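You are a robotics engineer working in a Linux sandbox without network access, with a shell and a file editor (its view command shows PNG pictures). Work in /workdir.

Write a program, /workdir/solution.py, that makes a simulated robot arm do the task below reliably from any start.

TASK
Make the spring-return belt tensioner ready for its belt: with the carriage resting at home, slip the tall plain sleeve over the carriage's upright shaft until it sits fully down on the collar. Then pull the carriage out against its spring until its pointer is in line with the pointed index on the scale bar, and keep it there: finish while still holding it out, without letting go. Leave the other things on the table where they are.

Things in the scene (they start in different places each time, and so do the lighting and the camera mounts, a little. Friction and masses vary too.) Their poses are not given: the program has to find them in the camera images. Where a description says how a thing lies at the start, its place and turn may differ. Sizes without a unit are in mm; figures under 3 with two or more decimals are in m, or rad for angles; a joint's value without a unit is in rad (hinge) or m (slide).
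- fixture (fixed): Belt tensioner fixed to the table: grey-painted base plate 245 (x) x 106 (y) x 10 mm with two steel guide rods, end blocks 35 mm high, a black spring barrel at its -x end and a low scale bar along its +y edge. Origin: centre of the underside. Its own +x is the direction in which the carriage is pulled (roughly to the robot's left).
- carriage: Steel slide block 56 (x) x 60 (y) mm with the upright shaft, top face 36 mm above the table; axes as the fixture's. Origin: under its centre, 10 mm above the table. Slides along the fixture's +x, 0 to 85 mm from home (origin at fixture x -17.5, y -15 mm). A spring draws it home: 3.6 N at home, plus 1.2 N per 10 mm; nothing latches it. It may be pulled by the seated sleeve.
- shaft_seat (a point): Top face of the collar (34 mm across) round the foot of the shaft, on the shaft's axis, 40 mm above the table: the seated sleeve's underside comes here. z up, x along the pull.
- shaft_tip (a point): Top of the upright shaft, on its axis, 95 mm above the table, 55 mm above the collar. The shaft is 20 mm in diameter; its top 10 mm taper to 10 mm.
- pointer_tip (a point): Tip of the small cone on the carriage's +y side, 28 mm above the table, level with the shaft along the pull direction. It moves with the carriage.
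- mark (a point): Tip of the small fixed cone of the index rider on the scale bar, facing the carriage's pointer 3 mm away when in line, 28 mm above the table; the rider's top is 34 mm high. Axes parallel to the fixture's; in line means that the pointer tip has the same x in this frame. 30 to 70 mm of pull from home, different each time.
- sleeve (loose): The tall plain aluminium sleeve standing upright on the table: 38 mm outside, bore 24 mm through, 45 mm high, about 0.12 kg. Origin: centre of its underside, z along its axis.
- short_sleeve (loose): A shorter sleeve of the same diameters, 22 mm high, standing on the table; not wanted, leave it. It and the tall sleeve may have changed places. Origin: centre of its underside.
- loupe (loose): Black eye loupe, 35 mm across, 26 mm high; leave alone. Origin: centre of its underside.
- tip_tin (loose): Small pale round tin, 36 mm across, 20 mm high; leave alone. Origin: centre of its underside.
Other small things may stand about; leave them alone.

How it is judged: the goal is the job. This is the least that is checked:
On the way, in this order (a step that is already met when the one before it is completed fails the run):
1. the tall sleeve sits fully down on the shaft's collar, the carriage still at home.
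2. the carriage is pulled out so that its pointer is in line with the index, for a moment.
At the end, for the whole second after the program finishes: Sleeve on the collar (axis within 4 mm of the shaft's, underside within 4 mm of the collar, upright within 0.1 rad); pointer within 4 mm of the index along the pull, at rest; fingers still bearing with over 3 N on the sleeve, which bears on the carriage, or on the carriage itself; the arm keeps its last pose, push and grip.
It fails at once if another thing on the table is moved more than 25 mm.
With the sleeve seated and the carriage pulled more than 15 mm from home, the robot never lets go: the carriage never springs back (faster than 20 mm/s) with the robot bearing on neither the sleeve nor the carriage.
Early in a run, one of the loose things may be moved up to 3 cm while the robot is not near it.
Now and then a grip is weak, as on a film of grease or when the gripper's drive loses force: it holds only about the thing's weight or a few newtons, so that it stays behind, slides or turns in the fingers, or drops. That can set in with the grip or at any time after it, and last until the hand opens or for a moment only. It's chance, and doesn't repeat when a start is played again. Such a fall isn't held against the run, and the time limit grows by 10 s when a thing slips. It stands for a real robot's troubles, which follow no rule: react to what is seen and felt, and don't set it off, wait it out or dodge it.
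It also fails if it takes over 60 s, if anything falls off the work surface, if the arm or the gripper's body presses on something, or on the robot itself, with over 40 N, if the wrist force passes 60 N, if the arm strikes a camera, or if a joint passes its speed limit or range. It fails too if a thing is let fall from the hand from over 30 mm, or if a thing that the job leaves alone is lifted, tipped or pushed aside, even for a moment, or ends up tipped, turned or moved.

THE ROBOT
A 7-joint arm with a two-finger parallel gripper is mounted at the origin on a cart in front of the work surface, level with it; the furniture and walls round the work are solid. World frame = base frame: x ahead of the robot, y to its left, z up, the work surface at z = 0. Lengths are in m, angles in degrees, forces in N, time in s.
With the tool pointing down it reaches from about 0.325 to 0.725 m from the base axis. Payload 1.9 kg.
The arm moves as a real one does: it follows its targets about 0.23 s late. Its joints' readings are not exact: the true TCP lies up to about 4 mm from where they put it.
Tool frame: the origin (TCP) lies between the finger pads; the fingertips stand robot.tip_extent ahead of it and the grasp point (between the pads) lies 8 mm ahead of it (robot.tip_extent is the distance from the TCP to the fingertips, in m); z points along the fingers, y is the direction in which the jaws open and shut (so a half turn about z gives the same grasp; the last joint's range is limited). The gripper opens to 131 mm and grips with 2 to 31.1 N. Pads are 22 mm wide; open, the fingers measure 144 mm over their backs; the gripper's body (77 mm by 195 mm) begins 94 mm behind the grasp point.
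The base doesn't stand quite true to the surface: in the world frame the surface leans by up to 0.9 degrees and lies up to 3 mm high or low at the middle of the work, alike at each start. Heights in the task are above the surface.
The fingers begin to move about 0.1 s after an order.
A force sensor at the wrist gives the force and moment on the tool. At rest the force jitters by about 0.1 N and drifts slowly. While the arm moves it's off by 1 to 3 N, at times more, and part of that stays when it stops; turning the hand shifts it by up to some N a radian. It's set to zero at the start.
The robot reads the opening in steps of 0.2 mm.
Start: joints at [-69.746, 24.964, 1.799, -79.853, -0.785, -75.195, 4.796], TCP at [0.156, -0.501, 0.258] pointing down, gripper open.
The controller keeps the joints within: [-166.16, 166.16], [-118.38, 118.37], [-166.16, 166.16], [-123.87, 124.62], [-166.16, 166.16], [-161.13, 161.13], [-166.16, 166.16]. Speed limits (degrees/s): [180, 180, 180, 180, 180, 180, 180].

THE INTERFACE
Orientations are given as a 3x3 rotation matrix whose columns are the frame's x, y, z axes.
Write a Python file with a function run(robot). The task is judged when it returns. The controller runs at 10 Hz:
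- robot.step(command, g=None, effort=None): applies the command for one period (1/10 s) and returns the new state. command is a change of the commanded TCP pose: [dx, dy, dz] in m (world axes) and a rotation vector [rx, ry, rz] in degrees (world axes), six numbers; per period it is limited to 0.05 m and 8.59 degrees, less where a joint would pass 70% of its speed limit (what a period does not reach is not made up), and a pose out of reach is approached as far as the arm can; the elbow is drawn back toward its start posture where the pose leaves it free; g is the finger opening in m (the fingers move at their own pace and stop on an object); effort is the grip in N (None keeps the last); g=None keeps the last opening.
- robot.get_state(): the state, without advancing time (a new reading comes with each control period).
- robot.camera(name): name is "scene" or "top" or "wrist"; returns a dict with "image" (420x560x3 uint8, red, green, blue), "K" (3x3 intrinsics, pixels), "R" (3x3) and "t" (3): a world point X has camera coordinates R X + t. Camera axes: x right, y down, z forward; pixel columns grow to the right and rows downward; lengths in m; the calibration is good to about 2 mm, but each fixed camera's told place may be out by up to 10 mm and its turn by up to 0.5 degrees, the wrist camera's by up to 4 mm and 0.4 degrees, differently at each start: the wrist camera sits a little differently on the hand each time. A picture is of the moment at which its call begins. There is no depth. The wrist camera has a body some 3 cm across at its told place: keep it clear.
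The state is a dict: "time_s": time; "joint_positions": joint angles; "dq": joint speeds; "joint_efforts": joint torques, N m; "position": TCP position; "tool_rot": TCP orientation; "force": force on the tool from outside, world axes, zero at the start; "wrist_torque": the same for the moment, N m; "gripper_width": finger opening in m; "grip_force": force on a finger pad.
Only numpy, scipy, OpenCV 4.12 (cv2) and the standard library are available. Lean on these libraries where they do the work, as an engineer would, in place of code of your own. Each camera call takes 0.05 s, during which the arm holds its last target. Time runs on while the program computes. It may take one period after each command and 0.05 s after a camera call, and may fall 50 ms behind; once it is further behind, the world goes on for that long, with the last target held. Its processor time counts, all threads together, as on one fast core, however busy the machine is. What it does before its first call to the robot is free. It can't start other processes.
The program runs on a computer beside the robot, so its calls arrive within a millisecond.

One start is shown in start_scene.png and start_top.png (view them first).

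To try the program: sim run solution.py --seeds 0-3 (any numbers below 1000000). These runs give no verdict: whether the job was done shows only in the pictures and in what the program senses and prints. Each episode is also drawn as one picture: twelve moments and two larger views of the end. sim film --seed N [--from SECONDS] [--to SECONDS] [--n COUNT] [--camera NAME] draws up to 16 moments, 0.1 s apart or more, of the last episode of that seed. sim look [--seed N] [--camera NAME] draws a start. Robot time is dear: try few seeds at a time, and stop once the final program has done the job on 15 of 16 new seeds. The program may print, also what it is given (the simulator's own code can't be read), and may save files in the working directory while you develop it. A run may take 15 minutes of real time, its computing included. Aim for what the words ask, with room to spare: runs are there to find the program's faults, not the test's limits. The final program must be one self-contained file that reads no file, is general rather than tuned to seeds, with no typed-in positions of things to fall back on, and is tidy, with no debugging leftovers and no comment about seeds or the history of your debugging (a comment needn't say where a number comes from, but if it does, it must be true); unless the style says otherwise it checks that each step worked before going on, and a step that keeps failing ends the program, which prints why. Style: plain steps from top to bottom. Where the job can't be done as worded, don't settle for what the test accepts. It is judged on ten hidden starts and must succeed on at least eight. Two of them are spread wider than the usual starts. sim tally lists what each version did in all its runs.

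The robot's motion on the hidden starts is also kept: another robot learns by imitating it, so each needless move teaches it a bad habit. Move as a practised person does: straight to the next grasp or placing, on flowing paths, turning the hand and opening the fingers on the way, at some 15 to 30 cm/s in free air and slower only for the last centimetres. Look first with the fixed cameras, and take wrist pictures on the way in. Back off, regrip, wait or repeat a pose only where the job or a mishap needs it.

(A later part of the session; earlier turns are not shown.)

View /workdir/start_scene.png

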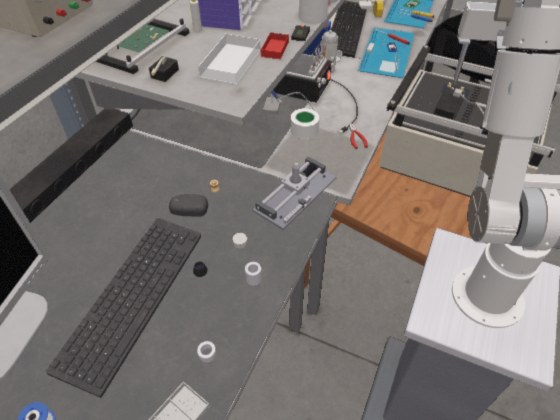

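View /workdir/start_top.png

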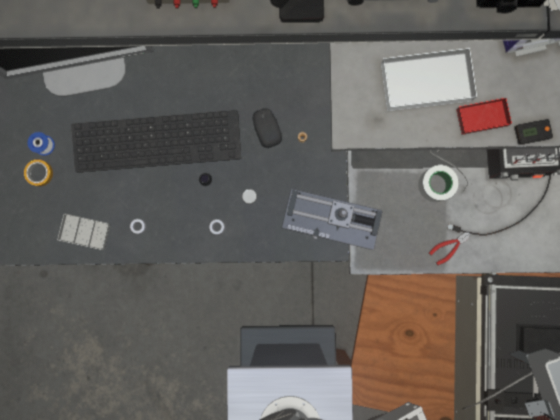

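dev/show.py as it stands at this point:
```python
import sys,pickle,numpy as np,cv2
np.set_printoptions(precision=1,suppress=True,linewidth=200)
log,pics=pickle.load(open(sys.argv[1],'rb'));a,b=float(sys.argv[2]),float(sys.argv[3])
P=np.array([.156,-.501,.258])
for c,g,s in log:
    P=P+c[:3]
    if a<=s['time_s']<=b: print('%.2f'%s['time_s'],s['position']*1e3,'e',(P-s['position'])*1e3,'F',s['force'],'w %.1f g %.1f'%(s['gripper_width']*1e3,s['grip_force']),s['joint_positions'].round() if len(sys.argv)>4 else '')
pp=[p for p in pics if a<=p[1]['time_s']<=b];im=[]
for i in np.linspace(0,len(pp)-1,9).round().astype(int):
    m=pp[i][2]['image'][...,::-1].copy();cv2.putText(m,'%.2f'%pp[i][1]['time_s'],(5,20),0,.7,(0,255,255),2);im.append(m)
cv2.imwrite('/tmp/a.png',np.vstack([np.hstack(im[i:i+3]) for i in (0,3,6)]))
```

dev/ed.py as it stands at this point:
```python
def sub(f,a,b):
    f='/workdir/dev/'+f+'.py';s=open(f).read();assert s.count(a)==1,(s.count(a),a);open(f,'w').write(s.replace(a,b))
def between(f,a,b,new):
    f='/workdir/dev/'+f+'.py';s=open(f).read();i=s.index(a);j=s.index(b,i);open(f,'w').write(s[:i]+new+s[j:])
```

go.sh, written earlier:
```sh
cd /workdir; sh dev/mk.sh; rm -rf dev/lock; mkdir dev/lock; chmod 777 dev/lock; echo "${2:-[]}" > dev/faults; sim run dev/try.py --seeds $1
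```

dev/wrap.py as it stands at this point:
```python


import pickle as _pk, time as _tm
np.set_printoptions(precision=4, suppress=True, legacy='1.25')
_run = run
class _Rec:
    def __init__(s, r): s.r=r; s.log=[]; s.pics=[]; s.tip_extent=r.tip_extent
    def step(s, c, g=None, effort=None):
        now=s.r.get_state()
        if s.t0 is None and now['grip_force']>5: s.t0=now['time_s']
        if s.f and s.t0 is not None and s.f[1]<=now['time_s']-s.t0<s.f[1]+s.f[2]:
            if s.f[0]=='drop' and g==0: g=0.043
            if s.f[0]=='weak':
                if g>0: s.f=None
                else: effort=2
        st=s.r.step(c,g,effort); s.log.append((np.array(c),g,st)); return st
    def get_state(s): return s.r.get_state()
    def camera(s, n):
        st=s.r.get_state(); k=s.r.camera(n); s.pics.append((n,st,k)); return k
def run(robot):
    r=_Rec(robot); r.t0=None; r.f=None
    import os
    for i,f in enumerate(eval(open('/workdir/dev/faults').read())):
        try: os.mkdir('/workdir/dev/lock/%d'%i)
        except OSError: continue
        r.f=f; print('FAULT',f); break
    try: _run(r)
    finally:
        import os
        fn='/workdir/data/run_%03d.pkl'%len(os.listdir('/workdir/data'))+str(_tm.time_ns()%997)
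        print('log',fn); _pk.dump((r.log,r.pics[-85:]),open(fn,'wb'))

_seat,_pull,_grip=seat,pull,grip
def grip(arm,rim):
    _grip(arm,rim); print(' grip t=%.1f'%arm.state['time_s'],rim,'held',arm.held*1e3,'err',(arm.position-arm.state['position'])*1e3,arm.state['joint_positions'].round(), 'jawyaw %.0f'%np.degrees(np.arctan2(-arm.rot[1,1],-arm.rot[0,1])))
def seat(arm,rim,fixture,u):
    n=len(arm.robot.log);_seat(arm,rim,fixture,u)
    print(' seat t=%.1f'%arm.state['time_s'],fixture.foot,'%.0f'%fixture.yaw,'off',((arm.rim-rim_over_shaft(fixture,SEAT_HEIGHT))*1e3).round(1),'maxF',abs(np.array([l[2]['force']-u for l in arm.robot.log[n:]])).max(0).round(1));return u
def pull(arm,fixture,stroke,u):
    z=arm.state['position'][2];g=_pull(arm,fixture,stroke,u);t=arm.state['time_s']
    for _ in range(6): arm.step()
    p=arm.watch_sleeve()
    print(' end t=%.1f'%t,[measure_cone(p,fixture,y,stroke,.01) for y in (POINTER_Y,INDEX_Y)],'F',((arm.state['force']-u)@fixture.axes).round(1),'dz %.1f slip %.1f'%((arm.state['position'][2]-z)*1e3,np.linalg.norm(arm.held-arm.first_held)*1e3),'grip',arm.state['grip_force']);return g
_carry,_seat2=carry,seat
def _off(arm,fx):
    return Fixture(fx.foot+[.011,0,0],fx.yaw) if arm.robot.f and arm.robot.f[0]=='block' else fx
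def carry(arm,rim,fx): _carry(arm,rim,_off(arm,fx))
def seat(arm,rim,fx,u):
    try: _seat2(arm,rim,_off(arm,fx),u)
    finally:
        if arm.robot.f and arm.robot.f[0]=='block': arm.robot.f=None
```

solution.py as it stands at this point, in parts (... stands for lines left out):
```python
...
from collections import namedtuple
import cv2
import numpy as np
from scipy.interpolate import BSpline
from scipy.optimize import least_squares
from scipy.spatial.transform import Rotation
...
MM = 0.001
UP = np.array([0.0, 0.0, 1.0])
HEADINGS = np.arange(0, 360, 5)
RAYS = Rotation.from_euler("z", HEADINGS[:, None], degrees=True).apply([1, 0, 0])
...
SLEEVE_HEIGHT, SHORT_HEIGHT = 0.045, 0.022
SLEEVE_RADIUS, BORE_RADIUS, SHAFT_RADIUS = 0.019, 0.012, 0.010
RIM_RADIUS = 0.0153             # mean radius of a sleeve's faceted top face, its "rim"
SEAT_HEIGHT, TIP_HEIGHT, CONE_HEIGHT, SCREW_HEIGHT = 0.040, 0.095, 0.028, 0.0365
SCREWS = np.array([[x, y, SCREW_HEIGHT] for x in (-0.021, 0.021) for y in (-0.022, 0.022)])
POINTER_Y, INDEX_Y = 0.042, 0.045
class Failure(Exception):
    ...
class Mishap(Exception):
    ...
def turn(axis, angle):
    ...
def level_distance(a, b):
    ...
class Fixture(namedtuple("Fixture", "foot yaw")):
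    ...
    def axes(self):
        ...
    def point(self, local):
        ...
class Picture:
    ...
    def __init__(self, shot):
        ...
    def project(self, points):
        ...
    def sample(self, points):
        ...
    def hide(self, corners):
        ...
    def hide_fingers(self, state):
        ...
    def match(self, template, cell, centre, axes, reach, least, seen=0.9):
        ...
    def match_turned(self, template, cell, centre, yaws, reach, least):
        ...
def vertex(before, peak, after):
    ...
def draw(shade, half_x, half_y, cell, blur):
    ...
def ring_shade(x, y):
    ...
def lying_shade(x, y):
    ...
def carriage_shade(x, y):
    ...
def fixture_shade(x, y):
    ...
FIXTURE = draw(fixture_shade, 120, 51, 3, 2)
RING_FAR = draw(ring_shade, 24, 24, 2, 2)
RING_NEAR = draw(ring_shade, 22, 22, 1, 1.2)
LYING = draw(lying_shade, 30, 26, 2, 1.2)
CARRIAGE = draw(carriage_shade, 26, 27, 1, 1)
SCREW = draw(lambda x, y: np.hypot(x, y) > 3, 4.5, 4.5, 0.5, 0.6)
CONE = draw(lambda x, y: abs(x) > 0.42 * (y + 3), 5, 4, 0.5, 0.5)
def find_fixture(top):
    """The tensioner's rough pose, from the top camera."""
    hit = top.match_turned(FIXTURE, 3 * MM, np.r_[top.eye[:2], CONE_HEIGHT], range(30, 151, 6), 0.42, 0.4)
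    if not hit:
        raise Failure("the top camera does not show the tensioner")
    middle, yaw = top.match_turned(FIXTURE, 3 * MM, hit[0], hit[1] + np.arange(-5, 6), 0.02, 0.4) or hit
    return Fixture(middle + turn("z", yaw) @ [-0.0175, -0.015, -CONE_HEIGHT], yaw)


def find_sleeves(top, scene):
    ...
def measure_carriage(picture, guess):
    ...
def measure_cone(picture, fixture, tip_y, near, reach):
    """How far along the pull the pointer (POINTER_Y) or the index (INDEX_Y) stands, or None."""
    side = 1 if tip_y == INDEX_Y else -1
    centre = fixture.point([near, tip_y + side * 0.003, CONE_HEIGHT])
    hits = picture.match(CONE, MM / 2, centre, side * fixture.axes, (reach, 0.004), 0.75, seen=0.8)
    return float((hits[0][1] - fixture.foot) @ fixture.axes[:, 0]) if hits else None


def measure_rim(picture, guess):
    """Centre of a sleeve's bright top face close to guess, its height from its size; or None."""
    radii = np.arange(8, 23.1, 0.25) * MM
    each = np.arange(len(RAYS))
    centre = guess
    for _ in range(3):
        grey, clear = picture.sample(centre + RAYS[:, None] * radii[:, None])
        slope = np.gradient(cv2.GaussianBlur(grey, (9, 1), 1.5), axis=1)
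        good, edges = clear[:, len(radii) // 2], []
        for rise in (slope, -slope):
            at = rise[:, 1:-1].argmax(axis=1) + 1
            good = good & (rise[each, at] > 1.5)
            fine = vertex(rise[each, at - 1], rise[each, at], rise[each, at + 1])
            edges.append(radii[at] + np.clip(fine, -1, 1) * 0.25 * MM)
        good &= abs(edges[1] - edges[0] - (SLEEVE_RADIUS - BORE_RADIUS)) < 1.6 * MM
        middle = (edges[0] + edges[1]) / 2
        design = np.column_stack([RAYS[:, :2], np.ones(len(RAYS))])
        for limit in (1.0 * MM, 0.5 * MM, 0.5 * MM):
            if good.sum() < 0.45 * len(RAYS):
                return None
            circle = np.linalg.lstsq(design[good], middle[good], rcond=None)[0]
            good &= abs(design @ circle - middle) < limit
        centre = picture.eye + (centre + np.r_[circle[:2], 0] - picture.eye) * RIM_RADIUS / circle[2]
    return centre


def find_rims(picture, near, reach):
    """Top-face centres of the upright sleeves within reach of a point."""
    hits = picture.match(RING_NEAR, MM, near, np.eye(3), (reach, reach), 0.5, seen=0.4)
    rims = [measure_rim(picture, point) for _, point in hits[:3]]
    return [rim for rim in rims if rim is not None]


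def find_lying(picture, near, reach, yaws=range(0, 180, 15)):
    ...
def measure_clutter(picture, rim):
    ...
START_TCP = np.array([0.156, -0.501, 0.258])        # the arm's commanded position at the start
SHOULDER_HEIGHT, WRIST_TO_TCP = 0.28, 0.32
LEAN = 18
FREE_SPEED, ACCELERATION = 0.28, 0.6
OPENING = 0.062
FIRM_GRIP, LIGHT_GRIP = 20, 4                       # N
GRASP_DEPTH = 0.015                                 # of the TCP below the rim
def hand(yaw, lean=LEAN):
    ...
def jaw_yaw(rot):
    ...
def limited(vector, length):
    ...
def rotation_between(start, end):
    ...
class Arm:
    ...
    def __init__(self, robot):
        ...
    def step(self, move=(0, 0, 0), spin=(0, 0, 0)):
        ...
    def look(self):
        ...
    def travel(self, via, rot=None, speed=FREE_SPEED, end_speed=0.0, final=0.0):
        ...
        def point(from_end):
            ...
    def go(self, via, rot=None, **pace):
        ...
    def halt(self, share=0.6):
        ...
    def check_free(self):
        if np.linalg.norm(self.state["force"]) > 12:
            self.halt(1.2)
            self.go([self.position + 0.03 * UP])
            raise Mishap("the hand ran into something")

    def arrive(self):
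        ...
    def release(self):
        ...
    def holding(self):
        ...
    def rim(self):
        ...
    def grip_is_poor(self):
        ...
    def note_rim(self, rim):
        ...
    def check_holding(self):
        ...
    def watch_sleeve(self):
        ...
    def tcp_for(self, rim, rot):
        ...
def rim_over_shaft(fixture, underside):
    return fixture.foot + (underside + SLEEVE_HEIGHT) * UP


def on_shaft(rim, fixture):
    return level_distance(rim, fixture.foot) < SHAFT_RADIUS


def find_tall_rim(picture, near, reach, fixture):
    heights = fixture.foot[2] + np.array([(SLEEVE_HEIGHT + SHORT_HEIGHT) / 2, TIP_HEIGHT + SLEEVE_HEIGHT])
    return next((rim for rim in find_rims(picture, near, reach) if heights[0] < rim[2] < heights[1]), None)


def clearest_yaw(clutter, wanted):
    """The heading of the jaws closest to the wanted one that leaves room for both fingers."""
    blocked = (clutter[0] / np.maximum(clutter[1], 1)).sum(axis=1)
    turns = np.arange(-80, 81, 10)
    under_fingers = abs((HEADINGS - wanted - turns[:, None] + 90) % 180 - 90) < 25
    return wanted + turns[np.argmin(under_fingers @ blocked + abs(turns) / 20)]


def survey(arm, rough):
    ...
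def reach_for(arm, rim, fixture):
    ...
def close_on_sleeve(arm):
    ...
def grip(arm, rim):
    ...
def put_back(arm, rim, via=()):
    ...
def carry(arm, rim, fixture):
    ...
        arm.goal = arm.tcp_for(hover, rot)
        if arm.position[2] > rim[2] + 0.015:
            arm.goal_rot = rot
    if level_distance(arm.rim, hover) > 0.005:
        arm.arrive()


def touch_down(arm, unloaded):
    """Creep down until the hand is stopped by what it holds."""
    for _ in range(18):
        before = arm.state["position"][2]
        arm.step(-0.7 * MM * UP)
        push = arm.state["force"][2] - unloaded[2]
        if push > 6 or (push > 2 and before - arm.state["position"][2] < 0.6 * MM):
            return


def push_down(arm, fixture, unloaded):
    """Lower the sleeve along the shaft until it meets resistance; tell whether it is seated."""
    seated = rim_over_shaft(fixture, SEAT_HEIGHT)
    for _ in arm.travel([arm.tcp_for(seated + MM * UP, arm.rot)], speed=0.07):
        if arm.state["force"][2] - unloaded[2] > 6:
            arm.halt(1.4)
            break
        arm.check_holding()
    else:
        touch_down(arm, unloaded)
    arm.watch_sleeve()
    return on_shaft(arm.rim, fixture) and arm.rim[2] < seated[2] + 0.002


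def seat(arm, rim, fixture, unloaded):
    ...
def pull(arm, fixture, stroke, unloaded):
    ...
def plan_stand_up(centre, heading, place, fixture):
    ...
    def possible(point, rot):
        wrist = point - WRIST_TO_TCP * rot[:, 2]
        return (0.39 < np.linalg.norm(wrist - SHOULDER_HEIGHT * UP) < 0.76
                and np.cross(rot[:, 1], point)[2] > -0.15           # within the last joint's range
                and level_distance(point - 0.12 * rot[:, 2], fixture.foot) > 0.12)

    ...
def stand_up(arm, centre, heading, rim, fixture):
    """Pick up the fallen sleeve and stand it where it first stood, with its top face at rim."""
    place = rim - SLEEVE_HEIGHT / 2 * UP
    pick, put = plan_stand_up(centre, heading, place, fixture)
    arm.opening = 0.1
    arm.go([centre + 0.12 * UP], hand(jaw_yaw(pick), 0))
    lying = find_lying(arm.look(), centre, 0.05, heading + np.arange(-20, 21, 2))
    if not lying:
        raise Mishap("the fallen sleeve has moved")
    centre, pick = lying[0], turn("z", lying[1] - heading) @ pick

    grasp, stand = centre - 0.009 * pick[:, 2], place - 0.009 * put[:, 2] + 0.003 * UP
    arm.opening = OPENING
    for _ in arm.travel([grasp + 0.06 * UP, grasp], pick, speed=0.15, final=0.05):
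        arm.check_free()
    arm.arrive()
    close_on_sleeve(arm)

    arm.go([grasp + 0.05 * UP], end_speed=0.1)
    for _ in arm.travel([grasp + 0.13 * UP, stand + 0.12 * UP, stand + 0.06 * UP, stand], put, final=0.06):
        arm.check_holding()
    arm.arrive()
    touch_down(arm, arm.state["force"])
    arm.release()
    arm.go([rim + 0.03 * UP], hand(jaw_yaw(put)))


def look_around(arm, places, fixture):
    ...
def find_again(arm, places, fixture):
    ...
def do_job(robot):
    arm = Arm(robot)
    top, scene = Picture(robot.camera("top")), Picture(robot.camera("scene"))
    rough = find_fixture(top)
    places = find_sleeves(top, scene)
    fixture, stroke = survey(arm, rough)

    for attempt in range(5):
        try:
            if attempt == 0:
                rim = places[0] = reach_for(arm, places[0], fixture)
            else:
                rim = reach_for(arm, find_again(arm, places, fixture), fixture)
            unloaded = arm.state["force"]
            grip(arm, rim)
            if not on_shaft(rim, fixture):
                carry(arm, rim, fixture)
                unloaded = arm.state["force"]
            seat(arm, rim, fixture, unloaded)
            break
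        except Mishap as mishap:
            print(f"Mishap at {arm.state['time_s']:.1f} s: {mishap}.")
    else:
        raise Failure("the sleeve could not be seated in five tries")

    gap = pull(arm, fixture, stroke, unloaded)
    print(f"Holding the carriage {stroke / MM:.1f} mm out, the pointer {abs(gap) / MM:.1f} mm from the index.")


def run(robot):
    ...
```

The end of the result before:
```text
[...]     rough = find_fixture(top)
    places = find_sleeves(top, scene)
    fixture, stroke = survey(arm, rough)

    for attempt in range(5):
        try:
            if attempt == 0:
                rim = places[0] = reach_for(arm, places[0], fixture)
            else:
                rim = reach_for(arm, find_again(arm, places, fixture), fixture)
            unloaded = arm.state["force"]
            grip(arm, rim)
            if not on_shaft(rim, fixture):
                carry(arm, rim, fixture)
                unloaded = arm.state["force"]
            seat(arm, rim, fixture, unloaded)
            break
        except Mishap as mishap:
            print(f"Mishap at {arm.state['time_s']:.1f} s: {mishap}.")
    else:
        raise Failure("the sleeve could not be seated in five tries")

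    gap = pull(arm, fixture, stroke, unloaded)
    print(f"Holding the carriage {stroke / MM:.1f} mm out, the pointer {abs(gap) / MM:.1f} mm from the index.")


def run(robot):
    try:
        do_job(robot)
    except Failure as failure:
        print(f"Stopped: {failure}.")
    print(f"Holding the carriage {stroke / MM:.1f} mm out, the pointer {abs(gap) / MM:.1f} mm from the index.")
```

```bash
cd /workdir; cat > dev/t6.py <<'E'
import sys,pickle,glob;sys.path.insert(0,'.')
from solution import *
np.set_printoptions(precision=3,suppress=True)
s,c=pickle.load(open(glob.glob('data/start*')[0],'rb'));t,sc=Picture(c['top']),Picture(c['scene'])
m=cv2.triangulatePoints(t.matrix,sc.matrix,np.array([345.,152]),np.array([242.,113]));print('corner',m[:3,0]/m[3,0],t.project(m[:3,0]/m[3,0]))
log,pics=pickle.load(open(glob.glob('data/run_027*')[0],'rb'))
for _,g,s in log[-14::2]+log[-1:]: print('%.1f'%s['time_s'],s['position'],'wrist',s['position']-.32*s['tool_rot'][:,2],s['joint_positions'].round(),round(jaw_yaw(s['tool_rot'])))
for n in ('008','007','019'):
    log,pics=pickle.load(open(glob.glob('data/run_%s*'%n)[0],'rb'))
    W=np.array([s['position']-.32*s['tool_rot'][:,2] for _,g,s in log]);print(n,W[W[:,1]<0,0].max())
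E
python3 dev/t6.py
```

View /workdir/pics/film_28_16.png

```text
corner [ 0.662 -0.104  0.229] [346.758 155.663]
8.5 [0.533 0.    0.138] wrist [0.532 0.    0.458] [  6.  33.  -2. -88.   2. -59.  61.] 32
8.7 [0.534 0.002 0.127] wrist [ 0.555 -0.031  0.444] [  0.  36.   1. -84.   6. -64.  58.] 30
8.9 [ 0.534 -0.     0.106] wrist [ 0.591 -0.09   0.408] [ -9.  42.   7. -77.  12. -73.  52.] 30
9.1 [ 0.535 -0.001  0.085] wrist [ 0.626 -0.149  0.353] [-17.  51.  12. -69.  16. -83.  48.] 30
9.3 [ 0.535 -0.004  0.059] wrist [ 0.644 -0.188  0.297] [-21.  58.  16. -63.  17. -89.  47.] 30
9.5 [ 0.535 -0.002  0.04 ] wrist [ 0.648 -0.196  0.268] [-22.  61.  18. -61.  17. -89.  46.] 30
9.7 [ 0.537 -0.003  0.033] wrist [ 0.649 -0.197  0.261] [-23.  62.  18. -61.  17. -89.  46.] 30
9.8 [ 0.538 -0.003  0.032] wrist [ 0.649 -0.197  0.261] [-23.  62.  18. -61.  17. -89.  46.] 30
008 0.509785768911465
007 0.4646050242249958
019 0.4621943060155685
```

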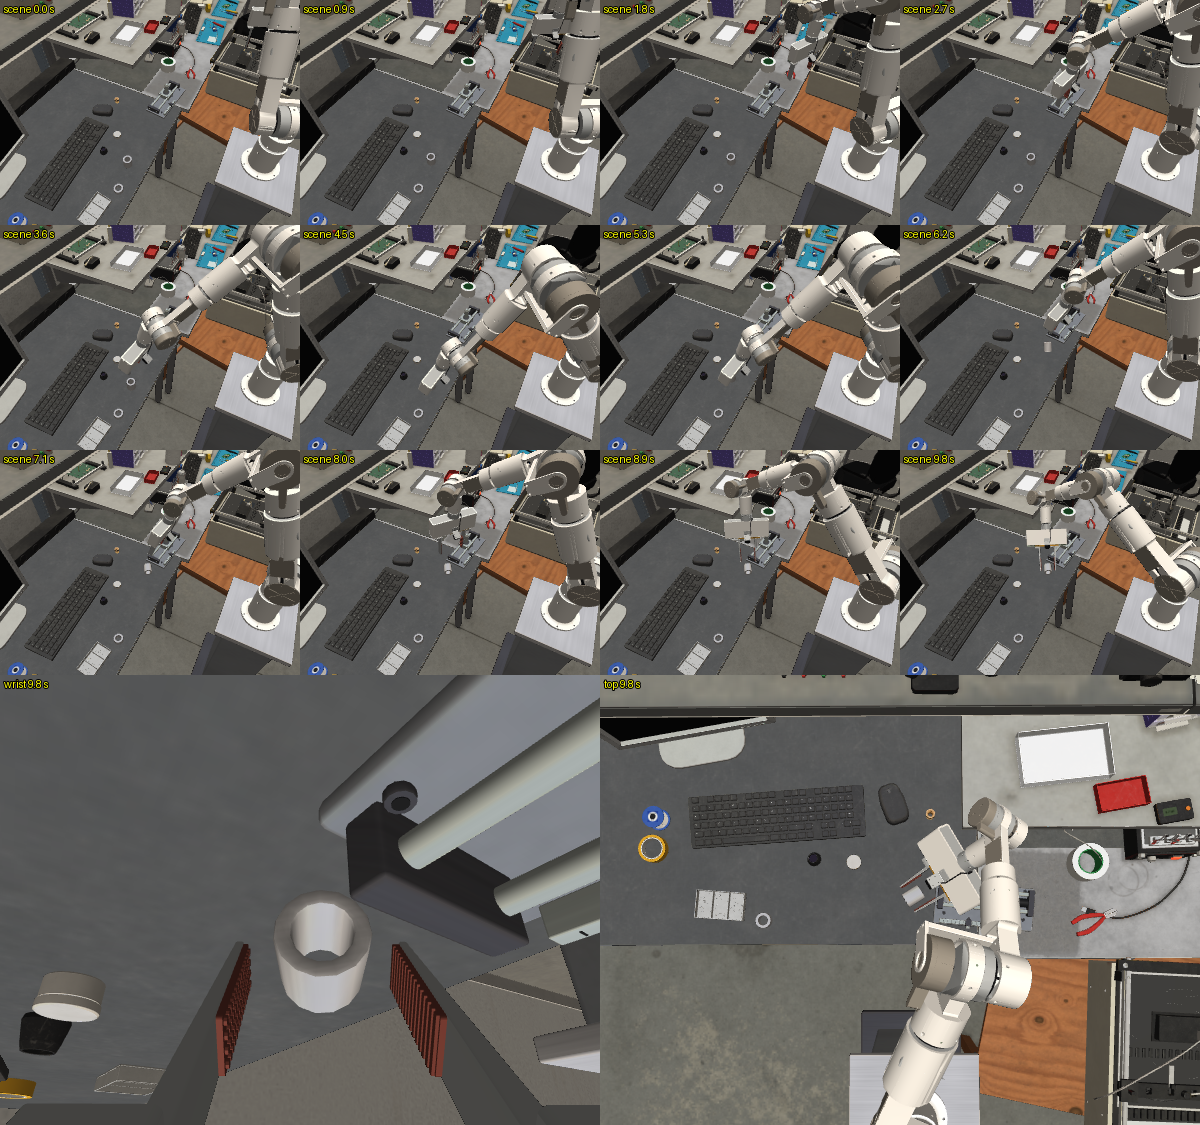

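```bash
cd /workdir; cat > dev/t7.py <<'E'
import sys,pickle,glob;sys.path.insert(0,'.')
from solution import *
np.set_printoptions(precision=2,suppress=True)
for fn in sorted(glob.glob('data/run_0*pkl*')):
    log,pics=pickle.load(open(fn,'rb'));e=log[-1][2]
    if abs(e['position'][2]-.07)>.01 or e['grip_force']<1: continue
    sc=[];ok=[];cs=[]
    for n,s,k in pics:
        if n!='wrist' or s['position'][2]>.115 or level_distance(s['position'],e['position'])>.075: continue
        p=Picture(k);p.hide_fingers(s);g=np.r_[s['position'][:2],e['position'][2]+.015]
        if s['grip_force']>0: g[2]=s['position'][2]+.015
        h=p.match(RING_NEAR,MM,g,np.eye(3),(.012,.012),.1,seen=0)
        if h: sc.append(h[0][0]);ok.append(int(measure_rim(p,h[0][1]) is not None))
    ax=turn('z',jaw_yaw(e['tool_rot']));f=Fixture(g-.085*UP,jaw_yaw(e['tool_rot']))
    for y,sd in((POINTER_Y,-1),(INDEX_Y,1)):
        cs.append([round(a,2) for a,_ in p.match(CONE,MM/2,f.point([0,y+sd*.003,CONE_HEIGHT]),sd*ax,(.01,.004),.3,.8)[:2]])
    print(fn[5:12],'ncc min %.2f'%min(sc),''.join(map(str,ok)),cs)
E
python3 dev/t7.py;  python3 dev/show.py data/run_028* 7.7 10.5 >/dev/null
```

View /tmp/a.png

```text
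run_002 ncc min 0.68 1111111111111111111 [[0.99], [0.94, 0.45]]
run_007 ncc min 0.63 111111111111111111111 [[0.97], [0.93, 0.54]]
run_008 ncc min 0.57 111111111111111111111111 [[0.98], [0.93]]
run_010 ncc min 0.67 111111111111111111111111 [[0.99], [0.92, 0.49]]
run_011 ncc min 0.62 1111111111111111111111 [[0.99], [0.94]]
run_012 ncc min 0.59 111111111010001111111111 [[0.99], [0.94, 0.51]]
run_013 ncc min 0.66 1111000001110001111111 [[0.98], [0.93, 0.52]]
run_014 ncc min 0.62 100000000000000000111111 [[0.99], [0.94, 0.5]]
run_016 ncc min 0.64 111111111111110101111111 [[0.98], [0.92, 0.5]]
run_017 ncc min 0.71 1111111111111111111111 [[0.99], [0.94, 0.51]]
run_018 ncc min 0.58 1110001111111111111111111111111 [[0.99], [0.94]]
run_019 ncc min 0.22 0000000000000 [[0.77], [0.46, 0.45]]
run_023 ncc min 0.57 00100000000000 [[0.99], [0.94]]
run_024 ncc min 0.63 111111000100000000000 [[0.99], [0.94]]
run_025 ncc min 0.59 1111111111111111111 [[0.99], [0.94]]
run_026 ncc min 0.37 000011111111111111111 [[0.98], [0.93]]
run_028 ncc min 0.62 0100000111011111001111111 [[0.99], [0.94, 0.52]]
```

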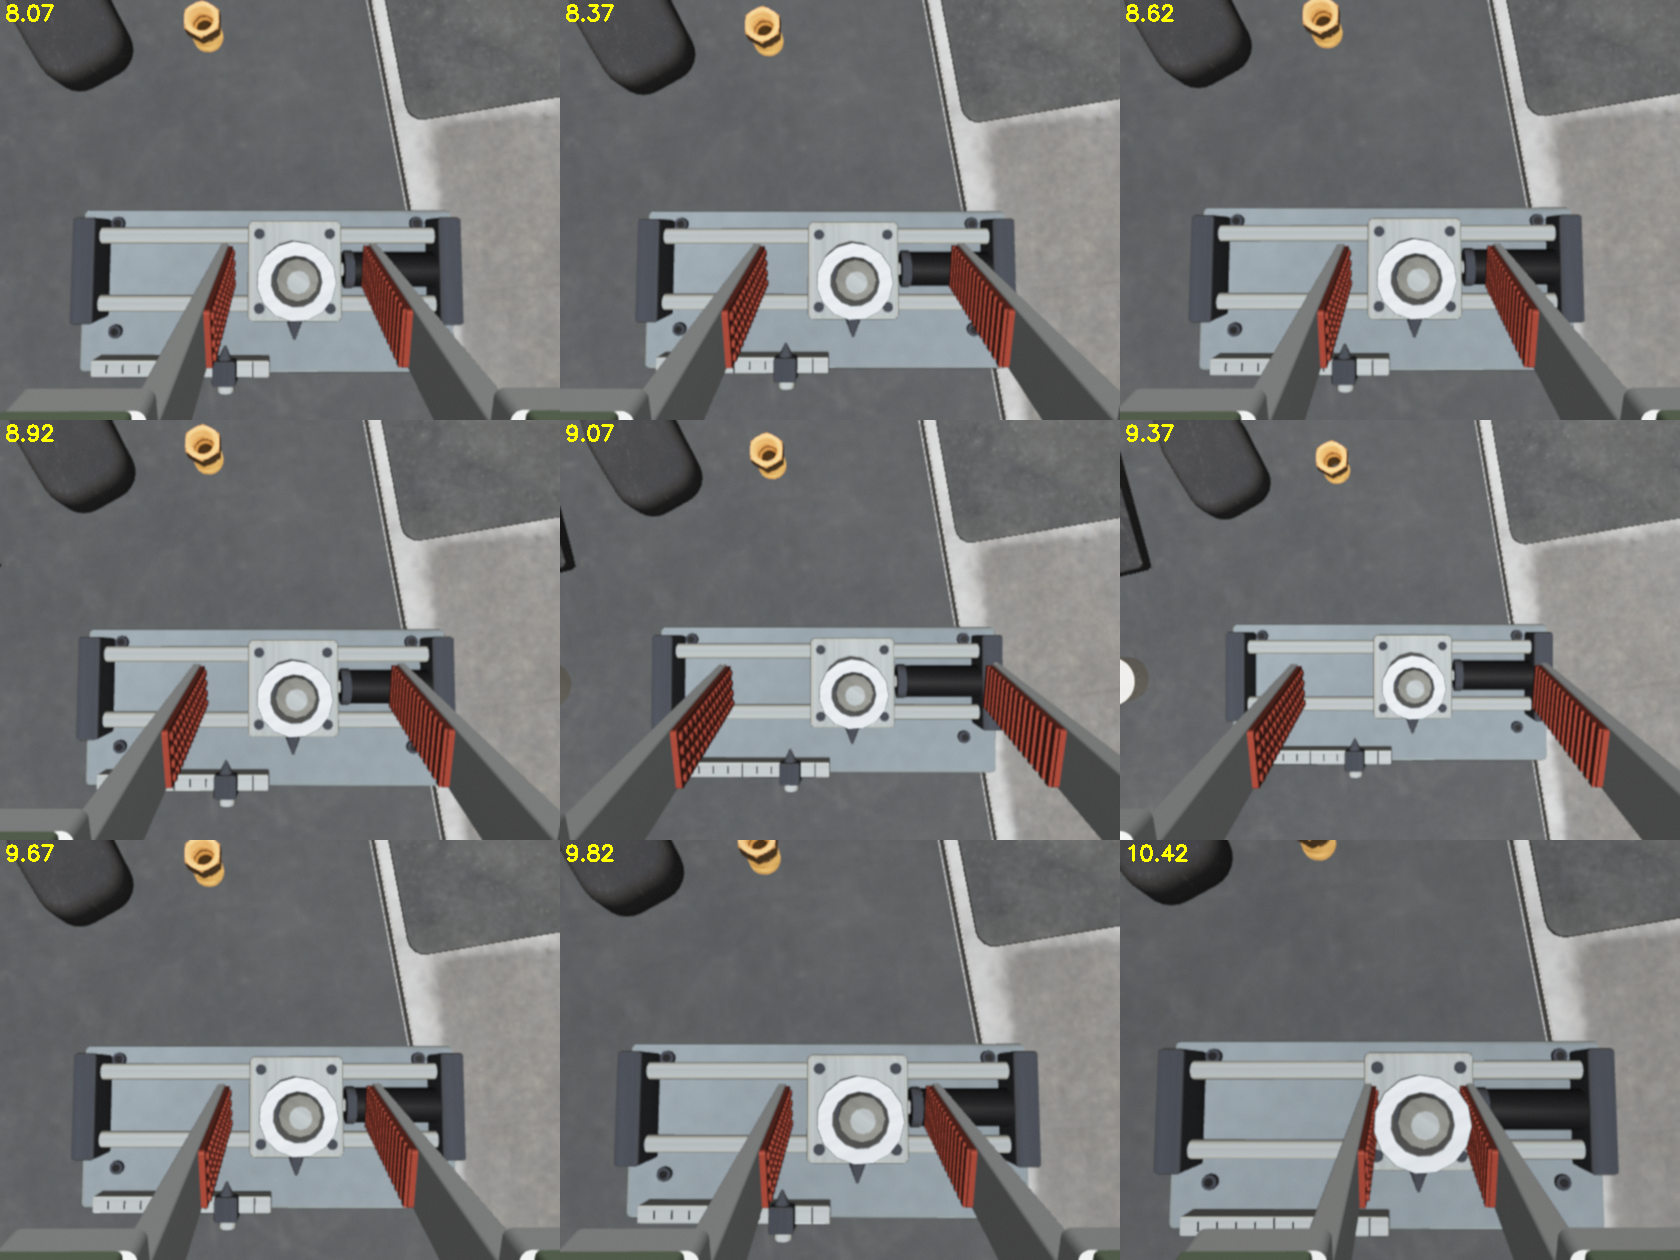

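```bash
cd /workdir/dev; cp ../solution.py old.py; python3 - <<'E'
from ed import *
between('vision','def measure_rim','def find_rims','''def steepest_rise(slope, radii):
    """For each ray, the radius at which the slope peaks, and whether that is a real edge."""
    each, at = np.arange(len(slope)), slope[:, 1:-1].argmax(axis=1) + 1
    fine = np.clip(vertex(slope[each, at - 1], slope[each, at], slope[each, at + 1]), -1, 1)
    return radii[at] + fine * (radii[1] - radii[0]), slope[each, at] > 1.5


def measure_rim(picture, guess):
    """Centre of a sleeve's bright top face close to guess, its height from its size; or None."""
    radii = np.arange(8, 23.1, 0.25) * MM
    wall = SLEEVE_RADIUS - BORE_RADIUS
    design = np.column_stack([RAYS[:, :2], np.ones(len(RAYS))])
    centre = guess
    for _ in range(3):
        grey, clear = picture.sample(centre + RAYS[:, None] * radii[:, None])
        slope = np.gradient(cv2.GaussianBlur(grey, (9, 1), 1.5), axis=1)
        inner, good = steepest_rise(slope, radii)
        good &= clear[:, len(radii) // 2]
        for limit in (3.0 * MM, 1.0 * MM, 0.5 * MM, 0.5 * MM):
            if good.mean() < 0.45:
                return None
            circle = np.linalg.lstsq(design[good], inner[good], rcond=None)[0]
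            good &= abs(design @ circle - inner) < limit
        # Glare widens the face both ways; its outer edge is faint against the bright carriage.
        outer, sharp = steepest_rise(-slope * (radii > inner[:, None]), radii)
        sharp &= good & (abs(outer - inner - wall) < 1.6 * MM)
        radius = circle[2] + (np.median((outer - inner)[sharp]) if sharp.mean() > 0.2 else wall) / 2
        centre = picture.eye + (centre + np.r_[circle[:2], 0] - picture.eye) * RIM_RADIUS / radius
    return centre


''')
between('steps','def find_tall_rim','def clearest_yaw','''def find_tall_rim(picture, near, reach, fixture):
    """The rim of the tall sleeve, standing on the table or on the fixture, or None."""
    lowest, highest = (SLEEVE_HEIGHT + SHORT_HEIGHT) / 2, SEAT_HEIGHT + SLEEVE_HEIGHT + 0.008
    return next((rim for rim in find_rims(picture, near, reach)
                 if lowest < rim[2] - fixture.foot[2] < highest), None)


''')
sub('steps','''                and level_distance(point - 0.12''','''                and (wrist[0] < 0.56 or wrist[1] > 0.03)            # clear of the shelf on the right
                and level_distance(point - 0.12''')
sub('steps','''    print(f"Holding the carriage {stroke / MM:.1f} mm out, the pointer {abs(gap) / MM:.1f} mm from the index.")''','''    print(f"Sleeve seated; holding the carriage {stroke / MM:.1f} mm out, "
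          f"the pointer {abs(gap) / MM:.1f} mm from the index.")''')
sub('wrap','p=arm.watch_sleeve()','arm.watch_sleeve();p=arm.look()')
E
sh mk.sh; cd ..; python3 dev/t7.py | cut -c1-60; cat > dev/t8.py <<'E'
import sys,pickle,glob;sys.path[:0]=['.','dev']
from solution import *
import old
np.set_printoptions(precision=1,suppress=True,linewidth=200)
for fn in sorted(glob.glob('data/run_0*pkl*')):
    log,pics=pickle.load(open(fn,'rb'));D=[];H=[];FP=[];lost=0
    if pics[0][0]!='top': continue
    f=find_fixture(Picture(pics[0][2]));sl=find_sleeves(Picture(pics[0][2]),Picture(pics[1][2]));held=None;first=None
    for n,s,k in pics[2:]:
        if n!='wrist':continue
        p=Picture(k);p.hide_fingers(s)
        if held is None and s['grip_force']==0:
            for h in(.045,.085):
                r=find_tall_rim(p,np.r_[s['position'][:2],h],.2,f)
                if r is not None:(D if level_distance(r,sl[0])<.05 else FP).append(r*1e3)
        elif s['grip_force']>15 and s['gripper_width']>.034:
            r=find_rims(p,s['position']+.015*UP,.012)[0] if held is None else measure_rim(p,s['position']+s['tool_rot']@held)
            if first is None: first=r*1e3
            if r is None: lost+=1
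            else: held=(r-s['position'])@s['tool_rot'];H.append(held*1e3)
        else: break
    print(fn[5:12],'approach dev',abs(np.array(D)-first).max(0),len(D),'held',H[0],'dev',(np.array(H)-H[0]).min(0),(np.array(H)-H[0]).max(0),len(H),'lost',lost,'FP',FP)
E
python3 dev/t8.py
```

```text
run_002 ncc min 0.68 1111111111111111111 [[0.99], [0.94, 0.4
run_007 ncc min 0.63 111111111111111111111 [[0.97], [0.93, 0
run_008 ncc min 0.57 111111111111111111111111 [[0.98], [0.93
run_010 ncc min 0.67 111111111111111111111111 [[0.99], [0.92
run_011 ncc min 0.62 1111111111111111111111 [[0.99], [0.94]]
run_012 ncc min 0.59 111111111111111111111111 [[0.99], [0.94
run_013 ncc min 0.66 1111111111111111111111 [[0.98], [0.93, 
run_014 ncc min 0.62 111111111111111111111111 [[0.99], [0.94
run_016 ncc min 0.64 111111111111111111111111 [[0.98], [0.92
run_017 ncc min 0.71 1111111111111111111111 [[0.99], [0.94, 
run_018 ncc min 0.58 1111111111111111111111111111111 [[0.99]
run_019 ncc min 0.22 0000000000000 [[0.77], [0.46, 0.45]]
run_023 ncc min 0.57 11111111111111 [[0.99], [0.94]]
run_024 ncc min 0.63 111111111111111111111 [[0.99], [0.94]]
run_025 ncc min 0.59 1111111111111111111 [[0.99], [0.94]]
run_026 ncc min 0.37 001111111111111111111 [[0.98], [0.93]]
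run_028 ncc min 0.62 1111111111111111111111111 [[0.99], [0.9
run_002 approach dev [0.4 2.8 1.6] 12 held [  5.9   1.8 -16.2] dev [-0.5 -0.  -0.1] [0.2 0.2 1. ] 35 lost 0 FP []
run_003 approach dev [1.  1.3 1.4] 12 held [  4.4   0.8 -14.3] dev [0. 0. 0.] [0. 0. 0.] 1 lost 0 FP []
run_004 approach dev [1.  2.6 1.9] 13 held [  4.7   0.7 -14.4] dev [0. 0. 0.] [0. 0. 0.] 1 lost 0 FP []
run_005 approach dev [0.3 1.7 0.5] 17 held [  4.8  -2.1 -14.2] dev [0. 0. 0.] [0. 0. 0.] 1 lost 0 FP []
run_006 approach dev [1.  3.9 3.3] 10 held [  5.    1.2 -14.9] dev [0. 0. 0.] [0. 0. 0.] 1 lost 0 FP []
run_007 approach dev [0.3 1.6 0.7] 17 held [  4.8  -2.1 -14.2] dev [-0.5 -0.  -0.1] [0.1 0.2 1. ] 35 lost 0 FP []
run_008 approach dev [1.  4.  3.4] 10 held [  5.    1.2 -14.9] dev [-0.4 -0.1 -0.6] [0.4 0.2 0.8] 45 lost 0 FP []
Traceback (most recent call last):
  File "/workdir/dev/t8.py", line 22, in <module>
    print(fn[5:12],'approach dev',abs(np.array(D)-first).max(0),len(D),'held',H[0],'dev',(np.array(H)-H[0]).min(0),(np.array(H)-H[0]).max(0),len(H),'lost',lost,'FP',FP)
                                      ~~~~~~~~~~~^~~~~~
TypeError: unsupported operand type(s) for -: 'float' and 'NoneType'
```

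```bash
cd /workdir; sed -i 's/^    print(fn/    if H: print(fn/' dev/t8.py; python3 dev/t8.py | tail -n +8; sh dev/go.sh 16 "[('drop',.9,.2)]"
```

```text
run_010 approach dev [1.  2.6 1.9] 13 held [  4.7   0.7 -14.4] dev [-0.4 -0.  -0.3] [0.2 0.2 0.7] 38 lost 0 FP []
run_011 approach dev [1.  1.3 1.4] 12 held [  4.4   0.8 -14.4] dev [-0.4 -0.  -0.4] [0.3 0.1 0.8] 43 lost 0 FP []
run_012 approach dev [0.3 2.5 1.2] 11 held [  4.7   1.8 -14.2] dev [-0.3 -0.  -0.4] [0.2 0.2 0.7] 44 lost 0 FP []
run_013 approach dev [1.1 1.3 2.1] 12 held [  4.7  -0.4 -14.1] dev [-0.4 -0.1 -0.2] [0.2 0.2 0.9] 38 lost 0 FP []
run_014 approach dev [1.9 0.5 2.4] 14 held [  5.1  -0.8 -15. ] dev [-0.4 -0.  -0.2] [0.3 0.3 0.8] 38 lost 0 FP []
run_015 approach dev [0.6 4.6 2.4] 11 held [  5.1   2.2 -15. ] dev [-0.1 -0.  -0. ] [0.  0.  0.1] 10 lost 0 FP []
run_016 approach dev [1.2 1.3 1. ] 11 held [  4.6   0.3 -14.4] dev [-0.  0. -0.] [0. 0. 0.] 2 lost 0 FP []
run_017 approach dev [ 7.6 19.8  1. ] 10 held [  5.   -1.8 -14.4] dev [ 0.   0.  -0.1] [0.1 0.1 0. ] 2 lost 0 FP []
run_018 approach dev [2.5 9.5 3.6] 4 held [  3.6   1.7 -14.5] dev [-0. -0.  0.] [0.  0.  0.1] 2 lost 0 FP []
run_019 approach dev [0.6 3.5 0.7] 13 held [  4.5   1.5 -14.4] dev [-0.4 -0.  -0.1] [0.1 0.1 0.8] 27 lost 0 FP []
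run_020 approach dev [0.4 5.1 4.5] 11 held [  4.7   2.7 -14.3] dev [-0.  -0.  -0.8] [0.5 0.  0.1] 11 lost 0 FP []
run_021 approach dev [0.6 2.1 2.2] 14 held [  4.8  -0.  -14.5] dev [-0. -0. -0.] [0.  0.  0.1] 8 lost 0 FP []
run_023 approach dev [0.6 2.  2.1] 14 held [  4.8  -0.  -14.5] dev [ 0.   0.  -0.1] [0.  0.1 0. ] 2 lost 0 FP []
run_024 approach dev [1.1 1.3 2.4] 11 held [  4.8  -0.4 -14.3] dev [-0.2 -0.1 -0.3] [0.2 0.  0.6] 14 lost 0 FP []
run_025 approach dev [ 0.6 18.5  2.3] 15 held [  4.7  -0.  -14.4] dev [-0.4 -0.  -0. ] [0.  0.3 1. ] 8 lost 0 FP []
run_027 approach dev [0.6 2.1 2.2] 14 held [  4.8  -0.  -14.4] dev [-0.   0.  -0.1] [0.  0.1 0.1] 9 lost 0 FP []
run_028 approach dev [1.1 1.2 2.2] 11 held [  4.8  -0.4 -14.4] dev [-0.2 -0.1 -0.2] [0.2 0.  0.6] 14 lost 0 FP []
seed 16: ran (24.39 s, 0.14 s of it while the program computed)
  peaks (forces smoothed over 0.04 s; joint_speed as a share of its limit): {'wrist_N': 12.94, 'joint_speed': 0.5}
  printed:
    FAULT ('drop', 0.9, 0.2)
     grip t=4.7 [0.4956 0.2335 0.043 ] held [  4.8268  -0.0328 -14.4479] err [-0.0354  0.0814  0.0162] [  37.   38.   -2. -111.  -31.  -21.   70.] jawyaw 84
    Mishap at 6.3 s: the sleeve slipped out of the fingers.
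    Mishap at 13.5 s: the hand ran into something.
     grip t=16.4 [0.5094 0.2387 0.0435] held [  5.3589  -0.0398 -14.5199] err [0.3008 0.4064 0.2501] [  41.   41.   -9. -105.  -17.  -22.   57.] jawyaw 84
     seat t=20.3 [ 0.5225 -0.1948  0.0008] 84 off [ 0.4 -0.4 -0.6] maxF [0.9 0.8 3.3]
     end t=22.3 [0.05485595797747371, 0.05497347112745046] F [-9.8 -0.2  2. ] dz 0.0 slip 0.6 grip 19.965821642138053
    Sleeve seated; holding the carriage 54.9 mm out, the pointer 0.3 mm from the index.
    log /workdir/data/run_029.pkl613
seed 16 drawn, picture: /workdir/pics/film_30_16.png
1 run
```

```bash
cd /workdir; python3 dev/show.py data/run_029* 8.3 14.3 j
```

```text
8.32 [532.5  -3.2 142.2] e [ 1.6  3.5 -3.7] F [-0.5  0.1 -0. ] w 100.0 g 0.0 [  6.  32.  -2. -89.   1. -58.  58.]
8.47 [534.   -1.4 137.8] e [-0.4  3.6 -9.2] F [-0.1  0.4 -0.2] w 100.0 g 0.0 [  6.  33.  -3. -88.   1. -58.  61.]
8.57 [535.1  -3.6 133.8] e [ -2.4   7.4 -15. ] F [-0.1 -0.9  0.6] w 86.7 g 0.0 [  8.  33.  -4. -89.  -0. -56.  65.]
8.68 [534.2  -0.9 125.5] e [ -2.3   6.3 -16.6] F [ 0.5 -0.   0.2] w 67.7 g 0.0 [ 13.  34.  -7. -92.  -4. -52.  70.]
8.78 [532.9   0.4 115.6] e [ -1.7   6.1 -16.6] F [ 0.4 -0.5 -0.2] w 62.6 g 0.0 [ 20.  35. -11. -95.  -9. -47.  77.]
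8.88 [531.8   2.1 104.6] e [ -1.1   5.3 -15.5] F [1.1 0.  0.6] w 62.0 g 0.0 [ 27.  37. -17. -98. -14. -42.  85.]
8.97 [530.8   3.8  92.8] e [ -0.3   4.3 -14.2] F [ 0.3 -0.6 -0.3] w 62.0 g 0.0 [  35.   42.  -22. -101.  -19.  -37.   94.]
9.07 [529.6   5.9  80.3] e [  0.5   2.8 -16.7] F [0.5 0.6 0.3] w 62.0 g 0.0 [  43.   47.  -28. -103.  -23.  -33.  103.]
9.18 [529.1  10.   67.7] e [  0.8  -1.  -18.3] F [-0.4  0.4  0.3] w 62.0 g 0.0 [  49.   53.  -33. -104.  -26.  -30.  110.]
9.28 [529.6  12.8  56.5] e [  0.2  -3.6 -17. ] F [-0.2 -0.3 -0.7] w 62.0 g 0.0 [  52.   57.  -36. -104.  -27.  -28.  115.]
9.38 [530.4  13.2  46.8] e [ -0.5  -4.1 -14.2] F [-0.2  0.3  0.1] w 62.0 g 0.0 [  54.   60.  -37. -105.  -28.  -26.  118.]
9.47 [530.8  13.4  38.1] e [ -1.   -4.2 -10.4] F [ 0.5 -0.   0.3] w 62.0 g 0.0 [  54.   62.  -38. -105.  -28.  -25.  120.]
9.57 [530.6  12.2  32. ] e [-0.8 -3.  -7.2] F [-0.  -0.1  0.5] w 62.0 g 0.0 [  55.   63.  -38. -105.  -29.  -24.  121.]
9.68 [530.4  10.3  28.4] e [-0.6 -1.1 -3.6] F [ 0.  -0.3  0.2] w 62.0 g 0.0 [  55.   64.  -38. -105.  -29.  -23.  121.]
9.78 [530.3   9.8  26. ] e [-0.5 -0.6 -1.2] F [ 0.1 -0.   0.5] w 62.0 g 0.0 [  55.   65.  -38. -105.  -29.  -23.  122.]
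9.88 [530.3   9.5  25.2] e [-0.5 -0.3 -0.4] F [ 0.3 -0.2  0.7] w 48.7 g 0.0 [  55.   65.  -38. -105.  -29.  -23.  122.]
9.97 [530.4   9.5  25. ] e [-0.6 -0.3 -0.2] F [ 0.2 -0.1  0.6] w 36.7 g 19.7 [  55.   65.  -38. -105.  -29.  -23.  122.]
10.07 [530.4   9.5  24.9] e [-0.6 -0.3  5.8] F [0.  0.6 1.4] w 36.7 g 19.7 [  55.   65.  -38. -105.  -29.  -23.  122.]
10.18 [529.6   9.3  25.2] e [ 0.2 -0.1 17.6] F [-0.1  0.2 -2.1] w 36.7 g 19.7 [  55.   65.  -38. -105.  -28.  -23.  122.]
10.28 [528.9   8.8  31.2] e [ 0.9  0.4 28.7] F [ 0.1 -0.5 -1.7] w 36.7 g 19.7 [  55.   64.  -38. -105.  -28.  -23.  121.]
10.38 [529.4   9.1  42.7] e [ 0.4  0.1 30.9] F [ 0.2 -0.3 -1.6] w 36.7 g 19.7 [  55.   62.  -38. -105.  -29.  -25.  120.]
10.47 [530.1   9.1  56.7] e [-0.3  0.1 18. ] F [ 0.2  0.5 -1.1] w 36.7 g 19.7 [  55.   61.  -38. -105.  -29.  -26.  119.]
10.57 [530.2   9.2  66.7] e [-0.4  0.  15.2] F [ 0.6 -0.3 -0.1] w 36.7 g 19.7 [  55.   59.  -38. -105.  -29.  -27.  119.]
10.68 [529.2  10.   72.2] e [ 0.6 -0.8 22.9] F [ 0.5  0.1 -1.6] w 36.7 g 19.7 [  54.   58.  -38. -105.  -29.  -28.  117.]
10.78 [527.6   9.1  79.9] e [ 2.2  0.1 34.4] F [-0.2  0.2 -1.4] w 36.7 g 19.7 [  52.   54.  -36. -105.  -29.  -29.  115.]
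10.88 [526.7   8.5  91. ] e [ 1.7 10.9 44.7] F [-0.2  0.  -0.9] w 36.7 g 19.7 [  49.   50.  -33. -104.  -28.  -32.  110.]
10.97 [525.4   9.4 106. ] e [-0.2 32.3 39.9] F [-0.6 -1.2 -0.8] w 36.7 g 19.7 [  44.   44.  -28. -103.  -25.  -36.  104.]
11.07 [524.3  17.4 121.8] e [-2.5 48.5 28.6] F [-0.3 -2.1 -1. ] w 36.7 g 19.7 [  38.   39.  -23. -101.  -21.  -41.   97.]
11.18 [522.   34.  133.1] e [-3.8 56.4 19.1] F [-1.   0.7 -0.9] w 36.7 g 19.7 [ 32.  35. -17. -98. -16. -46.  91.]
11.28 [518.9  54.9 140.2] e [-4.1 60.1 12.1] F [-0.3 -0.5 -0.9] w 36.7 g 19.7 [ 27.  33. -12. -95. -11. -51.  85.]
11.38 [515.4  78.2 143.9] e [-4.1 61.4  7.6] F [-0.8  1.  -2.2] w 36.7 g 19.7 [ 23.  32.  -7. -92.  -5. -56.  80.]
11.47 [511.8 102.7 145.5] e [-4.  61.4  4.1] F [ 0.7  0.5 -2.8] w 36.7 g 19.7 [ 18.  32.  -3. -89.   0. -60.  76.]
11.57 [508.8 127.6 146. ] e [-4.4 60.9 -0. ] F [ 0.8 -0.1 -0.9] w 36.7 g 19.7 [ 14.  33.   1. -86.   6. -63.  73.]
11.68 [505.3 152.5 144. ] e [-4.3 59.5 -5.2] F [-0.3 -0.3 -1.8] w 36.7 g 19.7 [ 11.  34.   4. -84.  11. -66.  70.]
11.78 [502.2 177.  139.8] e [ -3.4  51.  -18.4] F [ 1.1 -0.  -1.3] w 36.7 g 19.7 [  8.  36.   7. -82.  16. -69.  68.]
11.88 [499.4 199.1 131. ] e [ -0.7  28.9 -33. ] F [ 0.9  0.8 -0.5] w 36.7 g 19.7 [  5.  39.  10. -81.  20. -71.  65.]
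11.97 [497.5 213.  115.3] e [  1.3  15.  -37.6] F [-0.3  1.4 -1.7] w 36.7 g 19.7 [  1.  43.  13. -79.  24. -72.  62.]
12.07 [497.2 216.   95.3] e [  1.5  12.  -34.4] F [-0.4  1.  -2.2] w 36.7 g 19.7 [ -2.  46.  15. -78.  26. -73.  59.]
12.18 [497.  218.1  77.6] e [  1.7  10.  -28.5] F [-1.   0.2 -2.2] w 36.7 g 19.7 [ -3.  49.  16. -78.  27. -73.  57.]
12.28 [496.8 220.3  62.8] e [  1.9   7.7 -22. ] F [-0.2  0.4 -1.4] w 36.7 g 19.7 [ -4.  51.  17. -78.  28. -73.  56.]
12.38 [497.3 222.4  51.4] e [  1.5   5.7 -16.4] F [-0.7 -0.2 -1.8] w 36.7 g 19.7 [ -4.  53.  18. -77.  28. -72.  55.]
12.47 [497.9 225.3  43.6] e [  0.8   2.8 -12.6] F [-0.3 -0.1 -1.7] w 36.7 g 19.7 [ -5.  54.  18. -77.  28. -71.  55.]
12.57 [498.3 226.8  37.5] e [ 0.5  1.2 -7.7] F [ 0.1  0.2 -1.8] w 36.7 g 19.7 [ -5.  54.  18. -77.  28. -71.  54.]
12.68 [498.2 227.5  35.4] e [ 0.5  0.5 -5.5] F [-0.5 -1.7  4.9] w 36.7 g 19.7 [ -5.  55.  19. -77.  28. -71.  54.]
12.78 [498.2 228.   35.3] e [ 0.5  0.1 -5.4] F [-0.7 -3.2 10.5] w 36.7 g 19.7 [ -5.  55.  19. -77.  28. -71.  54.]
12.88 [498.3 228.   35.3] e [ 0.5  0.1 -5.4] F [-1.3 -3.5 12.5] w 36.7 g 19.7 [ -5.  55.  19. -77.  28. -71.  54.]
12.97 [498.5 227.9  35. ] e [-0.3  0.   1.3] F [-1.3 -2.9 11.6] w 36.5 g 19.7 [ -5.  55.  19. -77.  28. -71.  54.]
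13.07 [498.6 227.9  35.1] e [-0.4  0.1  7.2] F [-1.3 -1.6  6.9] w 36.7 g 19.7 [ -5.  55.  19. -77.  28. -71.  54.]
13.18 [498.9 227.7  35.4] e [-0.7  0.3 16.6] F [-0.1  0.2 -2.2] w 36.7 g 19.8 [ -5.  55.  19. -77.  27. -70.  54.]
13.28 [498.4 226.8  41. ] e [-0.2  1.2 17.8] F [-0.3  0.  -2.4] w 36.7 g 19.8 [ -5.  54.  19. -78.  27. -71.  55.]
13.38 [498.9 227.3  49.1] e [-0.7  0.7 14.4] F [-0.8  0.4 -1.5] w 36.7 g 19.8 [ -5.  53.  19. -78.  27. -71.  55.]
13.47 [498.7 227.6  55.8] e [-0.5  0.4 10.5] F [ 0.   0.4 -1.5] w 36.7 g 19.8 [ -5.  53.  20. -78.  27. -72.  56.]
13.57 [498.6 227.5  60.7] e [-0.4  0.4  5.6] F [ 0.2 -0.3 -1.3] w 36.7 g 19.8 [ -6.  52.  20. -78.  27. -72.  56.]
13.68 [498.6 228.1  64.3] e [-0.4 -0.2  2.1] F [ 0.3  0.3 -0.1] w 49.8 g 0.0 [ -6.  52.  20. -78.  28. -72.  56.]
13.78 [498.3 228.2  65.3] e [-0.1 -0.2  1.1] F [-0.1  0.2 -0.2] w 60.5 g 0.0 [ -6.  52.  20. -78.  28. -72.  56.]
13.93 [498.1 227.4  65.4] e [0.1 0.5 6.3] F [0.3 0.2 0.1] w 61.9 g 0.0 [ -6.  52.  20. -78.  27. -72.  56.]
14.07 [498.2 227.3  68.7] e [-0.   0.7  8.5] F [-0.1  0.4  0.4] w 62.0 g 0.0 [ -4.  50.  20. -78.  26. -71.  55.]
14.22 [497.7 229.   74.1] e [ 0.6 -1.   8.5] F [0.7 0.7 0.3] w 62.0 g 0.0 [ -2.  48.  19. -79.  23. -70.  54.]
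```

```bash
cd /workdir/dev; python3 - <<'E'
from ed import *
sub('motion','''            self.halt(1.2)
''','''            self.halt(1.2)
            if self.opening == 0:
                raise Failure("the hand ran into something while holding the sleeve")
''')
sub('steps','put[:, 2] + 0.003 * UP','put[:, 2] + 0.011 * UP')
sub('steps','def touch_down(arm, unloaded):','def touch_down(arm, unloaded, depth):')
sub('steps','Creep down until','Creep down, by depth at most, until')
sub('steps','range(18)','range(round(depth / (0.7 * MM)))')
sub('steps','        touch_down(arm, unloaded)','        touch_down(arm, unloaded, 0.008)')
sub('steps','touch_down(arm, arm.state["force"])','touch_down(arm, arm.state["force"], 0.022)')
sub('vision','0.42, 0.4)','0.47, 0.4)')
E
sh go.sh 16 "[('drop',.9,.2)]"; cd ..; sim run solution.py --seeds 100-103
```

```text
seed 16: ran (24.12 s, 0.12 s of it while the program computed)
  peaks (forces smoothed over 0.04 s; joint_speed as a share of its limit): {'wrist_N': 10.5, 'joint_speed': 0.48}
  printed:
    FAULT ('drop', 0.9, 0.2)
     grip t=4.8 [0.4956 0.2335 0.043 ] held [  4.8364  -0.0336 -14.4724] err [-0.0362  0.0808  0.0159] [  37.   38.   -2. -110.  -31.  -21.   70.] jawyaw 84
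    Mishap at 6.4 s: the sleeve slipped out of the fingers.
     grip t=16.2 [0.4973 0.2323 0.0439] held [  4.5563   0.261  -14.54  ] err [-0.2448  0.0849  0.0165] [ 47.  48. -12. -90. -12. -46. 107.] jawyaw 30
     seat t=20.4 [ 0.5225 -0.1948  0.0008] 84 off [ 0.3 -0.4 -0.7] maxF [1.5 1.  2.9]
     end t=22.1 [0.0545508526340127, 0.05494855754449962] F [-9.7 -0.6  1.9] dz -0.1 slip 0.4 grip 19.929472846998806
    Sleeve seated; holding the carriage 54.9 mm out, the pointer 0.4 mm from the index.
    log /workdir/data/run_030.pkl396
seed 16 drawn, picture: /workdir/pics/film_31_16.png
1 run
seed 100: ran (12.47 s, 0.07 s of it while the program computed)
  peaks (forces smoothed over 0.04 s; joint_speed as a share of its limit): {'wrist_N': 26.47, 'joint_speed': 0.29}
  printed:
    Mishap at 5.1 s: the tall sleeve is not where it was expected.
    Mishap at 6.8 s: the hand ran into something.
    Mishap at 8.3 s: the hand ran into something.
    Mishap at 9.7 s: the hand ran into something.
    Mishap at 11.2 s: the hand ran into something.
    Stopped: the sleeve could not be seated in five tries.
seed 101: ran (11.53 s, 0.08 s of it while the program computed)
  peaks (forces smoothed over 0.04 s; joint_speed as a share of its limit): {'wrist_N': 9.14, 'joint_speed': 0.35}
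  printed:
    Sleeve seated; holding the carriage 41.4 mm out, the pointer 0.3 mm from the index.
seed 102: ran (11.26 s, 0.06 s of it while the program computed)
  peaks (forces smoothed over 0.04 s; joint_speed as a share of its limit): {'wrist_N': 11.01, 'joint_speed': 0.32}
  printed:
    Sleeve seated; holding the carriage 57.1 mm out, the pointer 0.4 mm from the index.
seed 103: ran (11.39 s, 0.09 s of it while the program computed)
  peaks (forces smoothed over 0.04 s; joint_speed as a share of its limit): {'wrist_N': 12.19, 'joint_speed': 0.27}
  printed:
    Sleeve seated; holding the carriage 63.9 mm out, the pointer 0.6 mm from the index.
seed 100 drawn, picture: /workdir/pics/film_35_100.png
seed 101 drawn, picture: /workdir/pics/film_35_101.png
seed 102 drawn, picture: /workdir/pics/film_35_102.png
seed 103 drawn, picture: /workdir/pics/film_35_103.png
4 run
```

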